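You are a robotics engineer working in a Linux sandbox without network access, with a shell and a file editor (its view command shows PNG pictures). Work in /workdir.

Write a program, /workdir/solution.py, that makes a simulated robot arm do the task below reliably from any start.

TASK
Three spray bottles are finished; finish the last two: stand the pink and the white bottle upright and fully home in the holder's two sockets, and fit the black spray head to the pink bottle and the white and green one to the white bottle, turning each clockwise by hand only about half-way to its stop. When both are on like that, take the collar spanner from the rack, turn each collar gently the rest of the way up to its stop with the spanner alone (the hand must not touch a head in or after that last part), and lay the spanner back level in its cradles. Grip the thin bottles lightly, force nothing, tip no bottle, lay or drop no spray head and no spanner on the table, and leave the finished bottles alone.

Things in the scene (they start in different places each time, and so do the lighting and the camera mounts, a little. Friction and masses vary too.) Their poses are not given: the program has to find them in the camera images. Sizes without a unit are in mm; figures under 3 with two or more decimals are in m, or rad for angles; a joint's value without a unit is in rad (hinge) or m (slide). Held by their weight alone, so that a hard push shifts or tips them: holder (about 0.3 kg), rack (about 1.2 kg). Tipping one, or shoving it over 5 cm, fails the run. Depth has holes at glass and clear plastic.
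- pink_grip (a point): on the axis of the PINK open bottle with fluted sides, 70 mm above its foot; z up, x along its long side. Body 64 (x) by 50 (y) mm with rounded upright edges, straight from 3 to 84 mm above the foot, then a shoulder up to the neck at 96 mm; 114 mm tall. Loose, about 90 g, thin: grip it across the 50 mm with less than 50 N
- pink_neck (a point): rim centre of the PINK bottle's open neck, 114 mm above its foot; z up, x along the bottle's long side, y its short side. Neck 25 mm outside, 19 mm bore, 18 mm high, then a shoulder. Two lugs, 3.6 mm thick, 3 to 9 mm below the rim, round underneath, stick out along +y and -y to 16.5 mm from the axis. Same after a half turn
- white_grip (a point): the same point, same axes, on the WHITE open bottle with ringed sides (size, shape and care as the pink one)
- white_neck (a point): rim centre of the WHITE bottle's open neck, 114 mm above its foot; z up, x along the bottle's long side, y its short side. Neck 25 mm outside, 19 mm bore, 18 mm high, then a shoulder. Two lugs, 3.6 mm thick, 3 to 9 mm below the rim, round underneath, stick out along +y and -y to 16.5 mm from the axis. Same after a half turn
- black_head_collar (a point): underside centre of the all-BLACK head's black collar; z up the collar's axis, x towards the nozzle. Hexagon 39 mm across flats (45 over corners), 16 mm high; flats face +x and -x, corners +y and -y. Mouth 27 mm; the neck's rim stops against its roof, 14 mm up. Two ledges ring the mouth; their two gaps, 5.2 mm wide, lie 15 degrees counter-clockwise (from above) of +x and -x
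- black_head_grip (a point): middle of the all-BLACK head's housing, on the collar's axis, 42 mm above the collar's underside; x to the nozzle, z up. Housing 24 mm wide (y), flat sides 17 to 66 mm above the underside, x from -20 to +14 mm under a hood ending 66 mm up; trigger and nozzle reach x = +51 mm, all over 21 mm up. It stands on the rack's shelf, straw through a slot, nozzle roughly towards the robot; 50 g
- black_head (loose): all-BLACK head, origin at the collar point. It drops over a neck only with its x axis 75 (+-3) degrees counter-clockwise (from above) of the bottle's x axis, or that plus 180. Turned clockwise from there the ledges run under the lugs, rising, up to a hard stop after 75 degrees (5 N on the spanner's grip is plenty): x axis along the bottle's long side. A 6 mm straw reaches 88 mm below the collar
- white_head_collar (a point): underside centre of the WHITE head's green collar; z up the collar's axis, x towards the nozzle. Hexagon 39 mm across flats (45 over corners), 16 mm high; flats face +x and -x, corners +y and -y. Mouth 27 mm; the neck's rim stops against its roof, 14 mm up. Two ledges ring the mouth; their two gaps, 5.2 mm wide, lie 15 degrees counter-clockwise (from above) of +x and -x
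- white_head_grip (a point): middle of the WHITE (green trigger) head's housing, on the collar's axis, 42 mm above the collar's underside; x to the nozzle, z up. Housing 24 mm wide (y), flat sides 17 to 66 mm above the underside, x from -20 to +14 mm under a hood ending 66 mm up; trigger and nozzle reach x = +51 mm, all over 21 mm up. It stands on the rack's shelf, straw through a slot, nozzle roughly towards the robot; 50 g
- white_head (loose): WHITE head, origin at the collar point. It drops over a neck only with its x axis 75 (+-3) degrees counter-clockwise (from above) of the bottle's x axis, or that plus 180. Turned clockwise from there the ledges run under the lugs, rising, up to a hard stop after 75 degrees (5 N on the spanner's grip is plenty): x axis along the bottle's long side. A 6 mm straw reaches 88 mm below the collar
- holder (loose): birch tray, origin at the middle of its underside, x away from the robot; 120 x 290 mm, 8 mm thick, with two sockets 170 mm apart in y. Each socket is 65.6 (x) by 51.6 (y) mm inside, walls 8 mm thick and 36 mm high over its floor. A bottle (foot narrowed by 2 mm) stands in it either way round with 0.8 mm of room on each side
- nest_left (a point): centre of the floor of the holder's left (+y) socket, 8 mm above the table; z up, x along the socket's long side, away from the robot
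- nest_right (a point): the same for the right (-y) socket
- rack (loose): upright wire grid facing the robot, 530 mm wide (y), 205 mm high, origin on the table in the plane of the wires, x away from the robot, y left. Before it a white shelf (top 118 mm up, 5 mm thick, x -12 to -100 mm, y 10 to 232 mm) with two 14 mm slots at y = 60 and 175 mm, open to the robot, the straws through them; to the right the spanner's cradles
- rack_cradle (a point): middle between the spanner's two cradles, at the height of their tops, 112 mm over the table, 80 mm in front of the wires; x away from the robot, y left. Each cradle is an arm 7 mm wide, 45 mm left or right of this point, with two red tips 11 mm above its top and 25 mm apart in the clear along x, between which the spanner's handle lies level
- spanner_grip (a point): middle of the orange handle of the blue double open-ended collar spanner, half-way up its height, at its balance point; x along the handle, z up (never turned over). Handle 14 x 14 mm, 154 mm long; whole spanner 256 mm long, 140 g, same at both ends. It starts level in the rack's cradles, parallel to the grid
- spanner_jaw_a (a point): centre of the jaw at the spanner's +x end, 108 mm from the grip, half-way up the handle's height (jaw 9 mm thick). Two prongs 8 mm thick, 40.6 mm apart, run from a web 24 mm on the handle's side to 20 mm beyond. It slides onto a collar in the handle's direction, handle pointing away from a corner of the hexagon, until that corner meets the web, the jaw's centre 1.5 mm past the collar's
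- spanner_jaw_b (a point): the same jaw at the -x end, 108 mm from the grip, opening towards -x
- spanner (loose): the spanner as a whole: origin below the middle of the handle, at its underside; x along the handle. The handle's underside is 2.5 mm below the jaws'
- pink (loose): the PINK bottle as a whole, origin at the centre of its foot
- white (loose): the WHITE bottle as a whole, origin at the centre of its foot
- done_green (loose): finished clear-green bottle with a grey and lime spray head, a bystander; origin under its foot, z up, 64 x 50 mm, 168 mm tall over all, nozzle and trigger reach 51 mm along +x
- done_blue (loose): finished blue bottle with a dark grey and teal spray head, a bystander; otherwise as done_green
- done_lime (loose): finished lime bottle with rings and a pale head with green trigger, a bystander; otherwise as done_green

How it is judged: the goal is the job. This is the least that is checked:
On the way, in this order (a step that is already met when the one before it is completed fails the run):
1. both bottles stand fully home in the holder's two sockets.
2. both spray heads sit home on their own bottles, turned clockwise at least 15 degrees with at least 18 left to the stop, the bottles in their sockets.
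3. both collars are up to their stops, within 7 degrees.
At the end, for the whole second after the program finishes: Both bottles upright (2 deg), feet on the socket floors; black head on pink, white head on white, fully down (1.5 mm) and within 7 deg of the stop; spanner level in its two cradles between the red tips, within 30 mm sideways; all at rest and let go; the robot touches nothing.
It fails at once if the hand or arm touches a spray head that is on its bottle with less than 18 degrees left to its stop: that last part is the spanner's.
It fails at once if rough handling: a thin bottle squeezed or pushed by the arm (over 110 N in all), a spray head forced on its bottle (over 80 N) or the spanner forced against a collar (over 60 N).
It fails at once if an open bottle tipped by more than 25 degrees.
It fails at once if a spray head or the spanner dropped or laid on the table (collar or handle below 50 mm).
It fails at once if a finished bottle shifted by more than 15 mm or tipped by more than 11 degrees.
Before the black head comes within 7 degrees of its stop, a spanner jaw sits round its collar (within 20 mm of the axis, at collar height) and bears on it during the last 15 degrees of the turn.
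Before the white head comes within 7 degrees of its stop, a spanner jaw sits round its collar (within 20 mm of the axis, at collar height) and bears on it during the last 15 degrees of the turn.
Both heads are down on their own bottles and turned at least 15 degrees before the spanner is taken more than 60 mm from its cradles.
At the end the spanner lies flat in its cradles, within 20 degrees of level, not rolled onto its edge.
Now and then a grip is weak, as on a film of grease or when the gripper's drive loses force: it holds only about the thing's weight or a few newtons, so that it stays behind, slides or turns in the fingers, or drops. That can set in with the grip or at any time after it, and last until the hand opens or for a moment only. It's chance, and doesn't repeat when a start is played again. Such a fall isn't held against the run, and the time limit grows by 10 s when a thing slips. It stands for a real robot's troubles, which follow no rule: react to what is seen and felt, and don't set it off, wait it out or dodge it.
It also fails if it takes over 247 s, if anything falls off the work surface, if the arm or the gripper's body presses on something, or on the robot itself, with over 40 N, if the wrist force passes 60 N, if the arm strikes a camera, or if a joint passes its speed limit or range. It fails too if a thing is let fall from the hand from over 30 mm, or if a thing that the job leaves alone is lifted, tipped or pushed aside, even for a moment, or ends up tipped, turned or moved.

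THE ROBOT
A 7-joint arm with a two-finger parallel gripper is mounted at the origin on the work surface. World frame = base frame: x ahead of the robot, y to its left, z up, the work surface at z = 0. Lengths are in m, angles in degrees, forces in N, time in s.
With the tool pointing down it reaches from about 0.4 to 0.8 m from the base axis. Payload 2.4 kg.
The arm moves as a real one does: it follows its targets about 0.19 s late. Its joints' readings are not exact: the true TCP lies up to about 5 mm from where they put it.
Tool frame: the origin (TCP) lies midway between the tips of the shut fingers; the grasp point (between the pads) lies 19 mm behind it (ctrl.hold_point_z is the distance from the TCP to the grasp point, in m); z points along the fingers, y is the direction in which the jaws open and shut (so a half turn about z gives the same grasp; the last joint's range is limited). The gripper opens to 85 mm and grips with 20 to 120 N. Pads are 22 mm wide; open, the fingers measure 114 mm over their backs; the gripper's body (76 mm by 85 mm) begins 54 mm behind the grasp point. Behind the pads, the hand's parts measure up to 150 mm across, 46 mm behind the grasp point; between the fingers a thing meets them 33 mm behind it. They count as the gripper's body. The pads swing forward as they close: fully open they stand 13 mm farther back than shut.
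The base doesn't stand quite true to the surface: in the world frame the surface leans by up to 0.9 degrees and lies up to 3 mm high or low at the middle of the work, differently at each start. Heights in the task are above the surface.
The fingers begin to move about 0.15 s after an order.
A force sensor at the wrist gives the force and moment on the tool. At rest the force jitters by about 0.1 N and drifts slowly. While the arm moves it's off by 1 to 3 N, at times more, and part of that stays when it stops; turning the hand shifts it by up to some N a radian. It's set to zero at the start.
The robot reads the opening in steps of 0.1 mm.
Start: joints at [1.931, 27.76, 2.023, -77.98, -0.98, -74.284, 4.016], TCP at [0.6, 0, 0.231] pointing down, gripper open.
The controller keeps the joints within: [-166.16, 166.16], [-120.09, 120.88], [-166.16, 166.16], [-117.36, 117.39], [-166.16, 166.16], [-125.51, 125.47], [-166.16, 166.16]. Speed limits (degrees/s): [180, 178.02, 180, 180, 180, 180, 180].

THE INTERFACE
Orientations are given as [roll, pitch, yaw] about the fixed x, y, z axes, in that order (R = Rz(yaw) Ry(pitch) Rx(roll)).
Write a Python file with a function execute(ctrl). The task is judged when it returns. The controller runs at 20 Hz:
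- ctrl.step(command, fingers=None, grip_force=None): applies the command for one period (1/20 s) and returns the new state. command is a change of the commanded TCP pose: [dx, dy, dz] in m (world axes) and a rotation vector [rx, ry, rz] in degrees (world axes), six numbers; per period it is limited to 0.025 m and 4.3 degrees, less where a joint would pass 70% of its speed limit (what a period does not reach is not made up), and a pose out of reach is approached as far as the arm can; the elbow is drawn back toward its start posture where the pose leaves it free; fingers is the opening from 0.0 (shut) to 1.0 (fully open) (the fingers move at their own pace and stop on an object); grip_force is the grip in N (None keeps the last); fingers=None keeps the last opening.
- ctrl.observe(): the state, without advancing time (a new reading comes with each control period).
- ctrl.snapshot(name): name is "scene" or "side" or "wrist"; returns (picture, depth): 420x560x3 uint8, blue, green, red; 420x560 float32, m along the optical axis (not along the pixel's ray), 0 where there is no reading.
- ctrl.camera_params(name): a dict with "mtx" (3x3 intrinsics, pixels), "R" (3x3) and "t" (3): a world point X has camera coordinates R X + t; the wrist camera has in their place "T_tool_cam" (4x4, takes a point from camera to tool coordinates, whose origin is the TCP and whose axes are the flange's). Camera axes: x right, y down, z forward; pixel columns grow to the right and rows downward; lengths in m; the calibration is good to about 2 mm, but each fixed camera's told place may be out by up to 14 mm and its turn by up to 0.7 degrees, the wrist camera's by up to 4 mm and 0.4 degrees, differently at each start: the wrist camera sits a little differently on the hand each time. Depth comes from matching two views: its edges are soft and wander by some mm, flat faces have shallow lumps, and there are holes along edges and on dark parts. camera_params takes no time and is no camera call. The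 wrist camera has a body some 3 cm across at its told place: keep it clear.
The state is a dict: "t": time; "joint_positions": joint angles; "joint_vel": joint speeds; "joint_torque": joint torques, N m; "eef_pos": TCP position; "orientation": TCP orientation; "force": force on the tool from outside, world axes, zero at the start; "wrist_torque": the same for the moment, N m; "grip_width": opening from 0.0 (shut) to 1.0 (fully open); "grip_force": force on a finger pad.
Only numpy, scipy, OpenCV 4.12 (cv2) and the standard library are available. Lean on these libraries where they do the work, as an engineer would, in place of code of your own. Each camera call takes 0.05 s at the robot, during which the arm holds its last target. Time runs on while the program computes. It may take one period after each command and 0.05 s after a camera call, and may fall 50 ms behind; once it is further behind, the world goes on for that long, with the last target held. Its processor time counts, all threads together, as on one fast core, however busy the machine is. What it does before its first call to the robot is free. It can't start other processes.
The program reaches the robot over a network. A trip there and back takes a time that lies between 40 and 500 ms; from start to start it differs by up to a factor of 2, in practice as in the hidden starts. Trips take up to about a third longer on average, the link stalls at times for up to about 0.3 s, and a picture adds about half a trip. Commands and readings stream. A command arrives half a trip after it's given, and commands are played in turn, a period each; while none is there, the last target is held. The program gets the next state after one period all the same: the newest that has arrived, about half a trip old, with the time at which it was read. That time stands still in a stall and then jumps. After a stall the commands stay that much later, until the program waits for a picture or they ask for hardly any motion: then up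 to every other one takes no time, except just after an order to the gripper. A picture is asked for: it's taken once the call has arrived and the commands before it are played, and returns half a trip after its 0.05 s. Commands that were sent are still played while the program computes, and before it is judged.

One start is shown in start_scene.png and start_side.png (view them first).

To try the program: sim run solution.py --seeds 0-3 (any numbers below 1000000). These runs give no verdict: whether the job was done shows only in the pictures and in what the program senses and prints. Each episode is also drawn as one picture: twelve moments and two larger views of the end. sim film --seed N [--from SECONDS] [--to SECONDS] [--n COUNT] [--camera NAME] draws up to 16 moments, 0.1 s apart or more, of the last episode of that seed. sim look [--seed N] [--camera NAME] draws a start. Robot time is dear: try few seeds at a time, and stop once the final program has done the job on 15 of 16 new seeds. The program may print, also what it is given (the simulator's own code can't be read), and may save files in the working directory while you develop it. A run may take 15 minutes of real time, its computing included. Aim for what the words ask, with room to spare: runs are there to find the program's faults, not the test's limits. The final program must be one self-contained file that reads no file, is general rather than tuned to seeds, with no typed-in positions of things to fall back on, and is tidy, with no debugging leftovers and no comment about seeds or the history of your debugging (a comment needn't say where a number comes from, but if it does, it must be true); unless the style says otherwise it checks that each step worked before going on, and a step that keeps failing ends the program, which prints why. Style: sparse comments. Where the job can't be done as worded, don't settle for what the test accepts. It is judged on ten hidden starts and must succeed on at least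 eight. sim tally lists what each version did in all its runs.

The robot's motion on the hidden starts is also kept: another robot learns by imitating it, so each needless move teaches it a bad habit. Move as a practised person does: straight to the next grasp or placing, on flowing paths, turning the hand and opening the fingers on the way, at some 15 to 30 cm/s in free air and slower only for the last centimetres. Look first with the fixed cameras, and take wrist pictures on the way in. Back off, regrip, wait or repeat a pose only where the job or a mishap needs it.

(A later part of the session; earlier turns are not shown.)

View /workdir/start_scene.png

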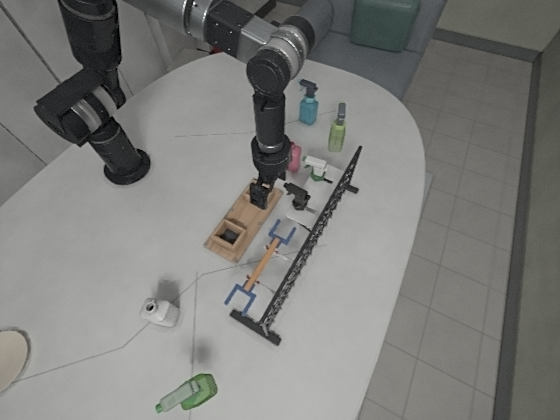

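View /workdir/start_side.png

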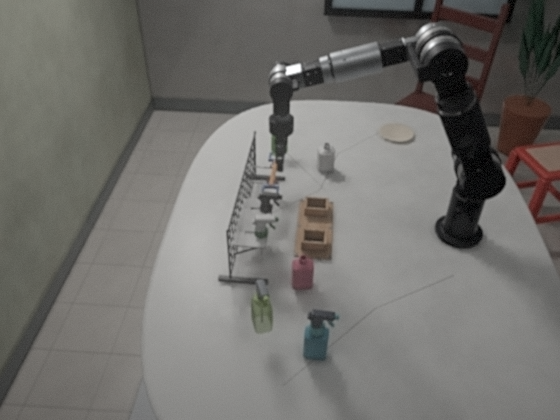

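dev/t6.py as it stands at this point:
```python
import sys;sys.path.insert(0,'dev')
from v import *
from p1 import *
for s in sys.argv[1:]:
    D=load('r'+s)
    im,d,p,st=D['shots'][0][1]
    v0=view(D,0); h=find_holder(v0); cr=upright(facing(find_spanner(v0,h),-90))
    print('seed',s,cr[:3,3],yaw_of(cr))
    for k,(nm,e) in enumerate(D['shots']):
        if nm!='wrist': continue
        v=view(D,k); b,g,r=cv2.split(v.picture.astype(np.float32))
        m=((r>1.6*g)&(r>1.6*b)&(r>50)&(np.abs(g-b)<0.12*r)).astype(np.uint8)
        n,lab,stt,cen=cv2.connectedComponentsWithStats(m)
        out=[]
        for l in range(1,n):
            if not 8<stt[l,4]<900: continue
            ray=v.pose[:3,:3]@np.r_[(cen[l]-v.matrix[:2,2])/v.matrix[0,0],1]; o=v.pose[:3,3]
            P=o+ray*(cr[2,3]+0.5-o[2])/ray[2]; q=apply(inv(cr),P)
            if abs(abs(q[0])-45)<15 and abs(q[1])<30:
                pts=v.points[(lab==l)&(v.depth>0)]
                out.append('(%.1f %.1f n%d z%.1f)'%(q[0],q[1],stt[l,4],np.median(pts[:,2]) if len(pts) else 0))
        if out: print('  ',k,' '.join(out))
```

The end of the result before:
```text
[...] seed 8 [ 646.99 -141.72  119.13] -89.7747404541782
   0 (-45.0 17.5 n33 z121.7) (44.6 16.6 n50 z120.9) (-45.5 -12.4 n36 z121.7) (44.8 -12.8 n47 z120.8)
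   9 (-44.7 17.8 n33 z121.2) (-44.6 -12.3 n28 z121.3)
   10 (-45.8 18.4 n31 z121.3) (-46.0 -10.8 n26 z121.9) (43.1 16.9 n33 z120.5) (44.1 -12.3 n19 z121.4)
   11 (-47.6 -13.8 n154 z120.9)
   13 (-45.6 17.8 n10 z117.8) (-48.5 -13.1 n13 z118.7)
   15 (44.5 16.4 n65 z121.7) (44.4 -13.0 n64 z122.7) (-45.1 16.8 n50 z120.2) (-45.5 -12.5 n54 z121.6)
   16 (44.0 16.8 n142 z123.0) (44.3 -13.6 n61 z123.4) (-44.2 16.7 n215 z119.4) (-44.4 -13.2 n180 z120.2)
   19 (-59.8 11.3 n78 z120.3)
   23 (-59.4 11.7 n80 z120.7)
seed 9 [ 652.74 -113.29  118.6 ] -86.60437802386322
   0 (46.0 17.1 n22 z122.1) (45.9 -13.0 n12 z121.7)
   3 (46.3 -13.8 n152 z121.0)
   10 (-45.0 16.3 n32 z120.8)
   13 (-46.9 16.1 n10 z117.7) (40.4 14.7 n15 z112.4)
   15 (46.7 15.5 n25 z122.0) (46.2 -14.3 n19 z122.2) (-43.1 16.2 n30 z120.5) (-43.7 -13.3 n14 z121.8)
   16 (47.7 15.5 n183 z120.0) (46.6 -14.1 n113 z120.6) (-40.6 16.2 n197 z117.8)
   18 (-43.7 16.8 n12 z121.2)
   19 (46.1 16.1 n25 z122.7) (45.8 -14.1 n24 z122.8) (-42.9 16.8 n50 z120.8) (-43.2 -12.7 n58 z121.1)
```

```bash
cd /workdir && sed -i 's/(r>1.6\*g)&(r>1.6\*b)&(r>50)&(np.abs(g-b)<0.12\*r)/(r>1.45*g)\&(r>1.45*b)\&(r>40)\&(np.abs(g-b)<0.12*r)/; s/abs(abs(q\[0\])-45)<15 and abs(q\[1\])<30/abs(abs(q[0])-45)<25 and abs(q[1])<40/' dev/t6.py; python3 dev/t6.py 8; python3 dev/v.py 8 43 56; sim film --seed 8 --from 45 --to 53 --n 12 --camera side
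```

View /workdir/tmp.png

```text
seed 8 [ 646.99 -141.72  119.13] -89.7747404541782
   0 (-45.0 17.6 n49 z120.7) (43.9 16.8 n73 z120.3) (-45.7 -12.2 n47 z121.2) (43.7 -12.6 n81 z118.6)
   9 (-45.2 18.0 n54 z120.6) (-45.5 -11.6 n54 z120.4)
   10 (-46.0 18.2 n47 z120.8) (-46.4 -10.9 n46 z120.9) (43.1 17.0 n59 z118.3) (42.8 -12.5 n47 z119.0)
   11 (-47.9 -14.0 n223 z119.7)
   13 (-47.1 17.0 n24 z117.2) (-49.6 -13.6 n35 z115.8)
   15 (44.6 16.4 n81 z120.9) (44.5 -12.8 n81 z122.2) (-44.8 16.9 n78 z119.2) (-45.0 -12.5 n79 z119.2)
   16 (44.2 16.6 n167 z122.9) (44.1 -13.6 n112 z123.0) (-44.0 16.7 n238 z119.1) (-44.3 -13.1 n211 z119.4)
   19 (29.3 8.8 n80 z122.1) (28.6 -21.0 n96 z121.8) (-59.5 11.4 n96 z119.6) (-60.1 -18.3 n112 z118.3)
   20 (28.5 9.0 n23 z120.2) (28.4 -20.6 n30 z121.3) (-61.0 11.2 n23 z119.6) (-61.0 -17.8 n34 z118.9)
   21 (29.3 8.8 n42 z121.6) (28.1 -20.8 n43 z121.7) (-59.7 11.1 n53 z118.5) (-60.2 -17.9 n59 z118.1)
   22 (28.1 -23.1 n61 z122.3)
   23 (29.7 9.3 n90 z122.1) (28.6 -20.9 n92 z122.7) (-59.3 11.7 n107 z119.1) (-60.4 -18.1 n117 z118.6)
picture: /workdir/pics/part_1_8.png
```

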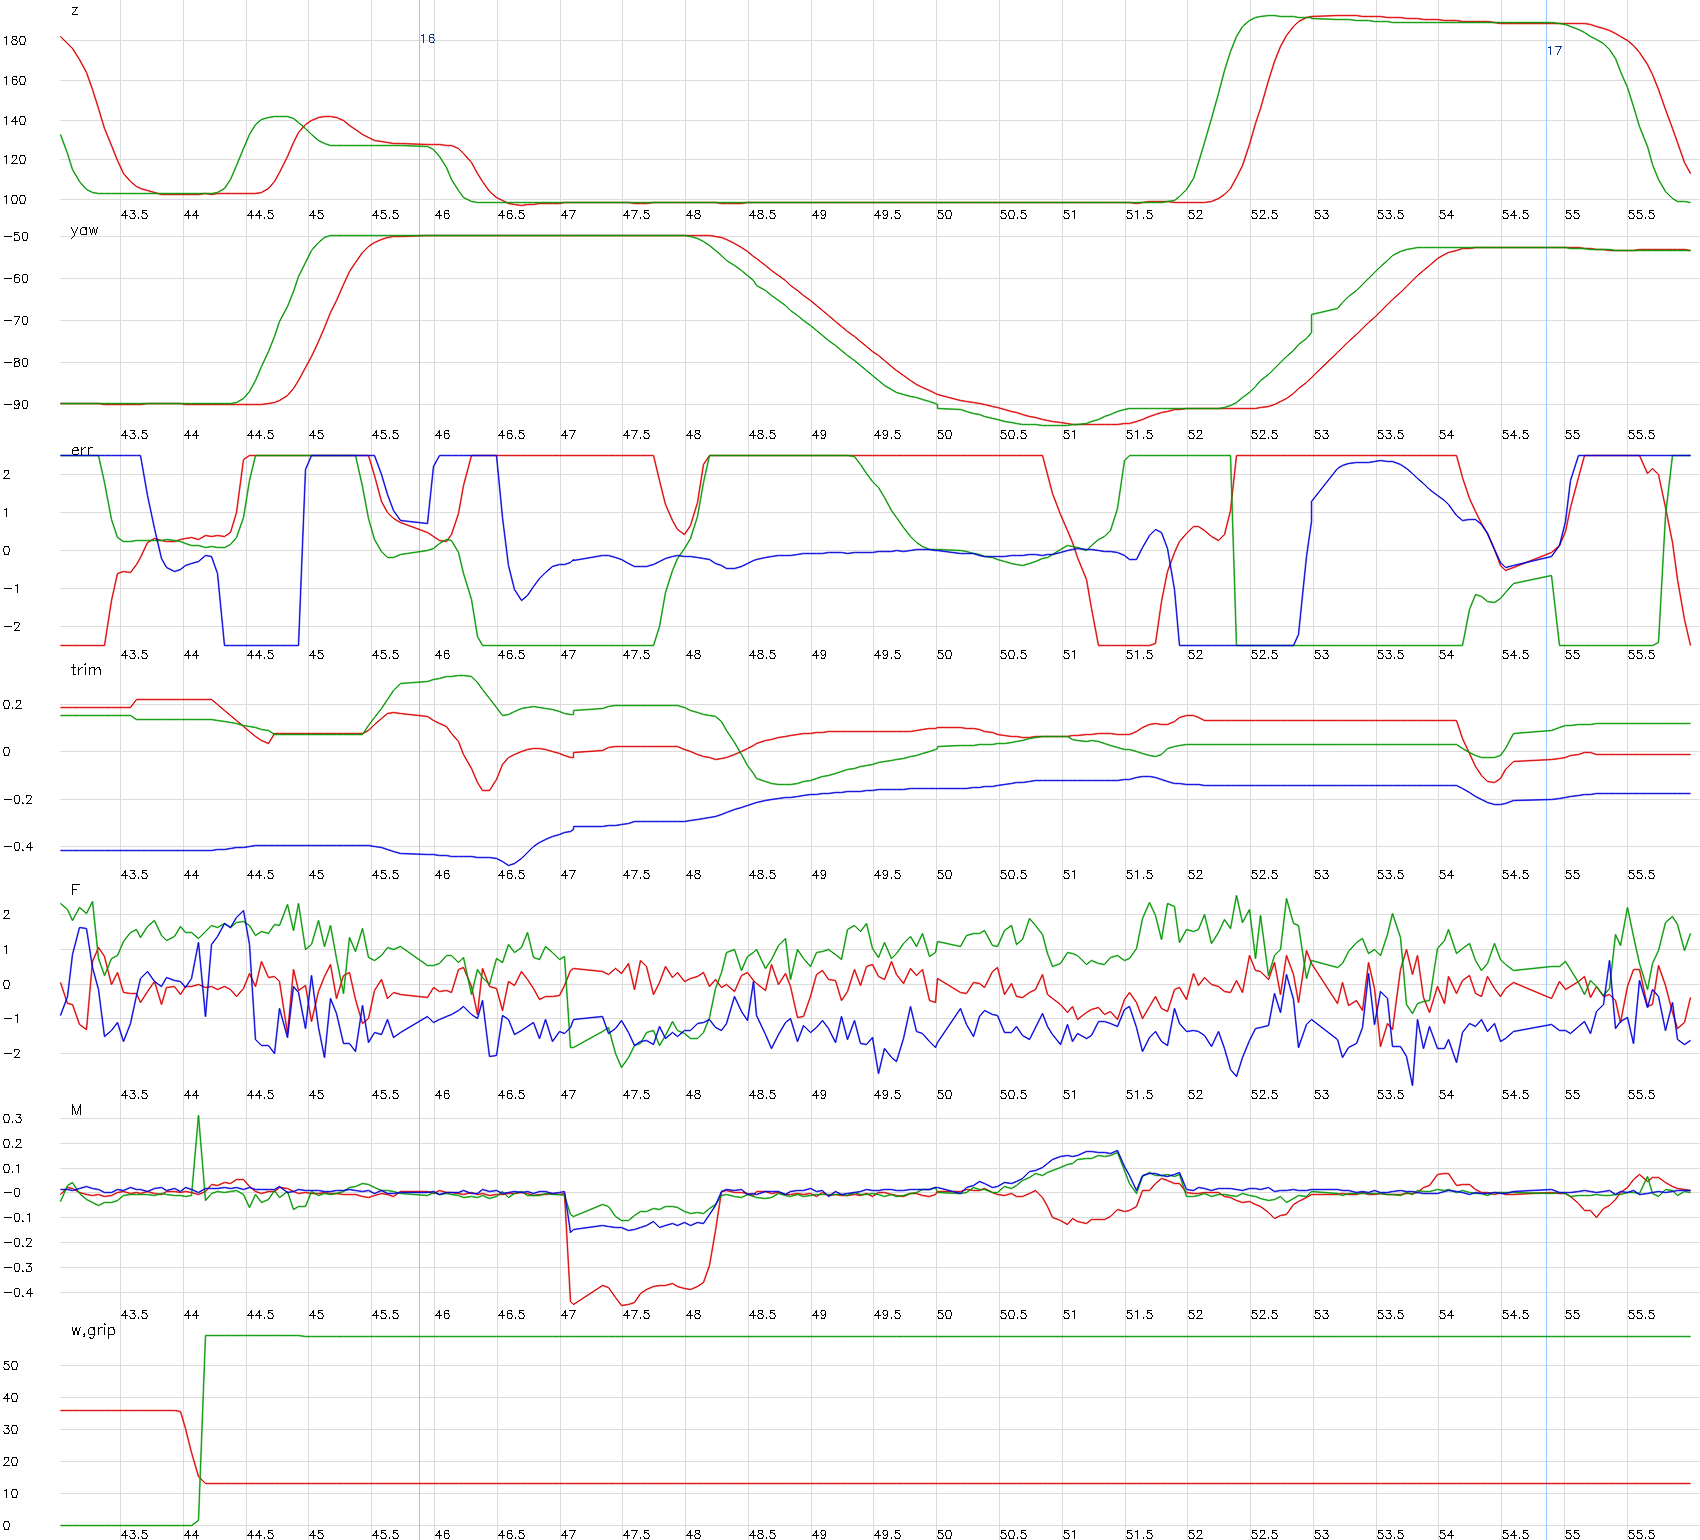

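```bash
cd /workdir && cat dev/t1.py; python3 dev/v.py 7 6 13
```

View /workdir/tmp.png

```text
import sys,time;sys.path.insert(0,'dev')
from u import load,np,Rot
from p1 import *
def tool(s): return frame(Rot.from_euler('xyz',s['orientation'],degrees=True).as_matrix(),s['eef_pos']*1e3)
def desc(T): return np.r_[T[:3,3],tilt_of(T),yaw_of(T)].round(1) if T is not None else None
if __name__=='__main__':
  for i in range(36):
    D=load(f's{i}');im,d,p,s=D['wrist'];t0=time.process_time()
    told=p['T_tool_cam'].copy();told[:3,3]*=1e3;m=calibrate(im,p['mtx'],told)
    L=table_frame(View(im,d,p['mtx'],tool(s)@m));v=View(im,d,p['mtx'],inv(L)@tool(s)@m);v.mask_hand(inv(L)@tool(s),85)
    H=find_holder(v);hs=find_heads(v);sp=find_spanner(v,H);B=[]
    for n in ('scene','side'):
        im,d,p,s=D[n];T=inv(frame(p['R'],p['t']*1e3));w=View(im,d,p['mtx'],T);B.append(View(im,d,p['mtx'],inv(table_frame(w))@T))
    print(i,'%.2fs'%(time.process_time()-t0),desc(H),offset(H,v.fit(HOLDER,H,STANDING)[0]).round(2),round(v.fit(HOLDER,H,STANDING)[1],2),[offset(facing(sp,90)@shift(yaw=-90),h)[[0,1]].round() for h in hs.values()])
```

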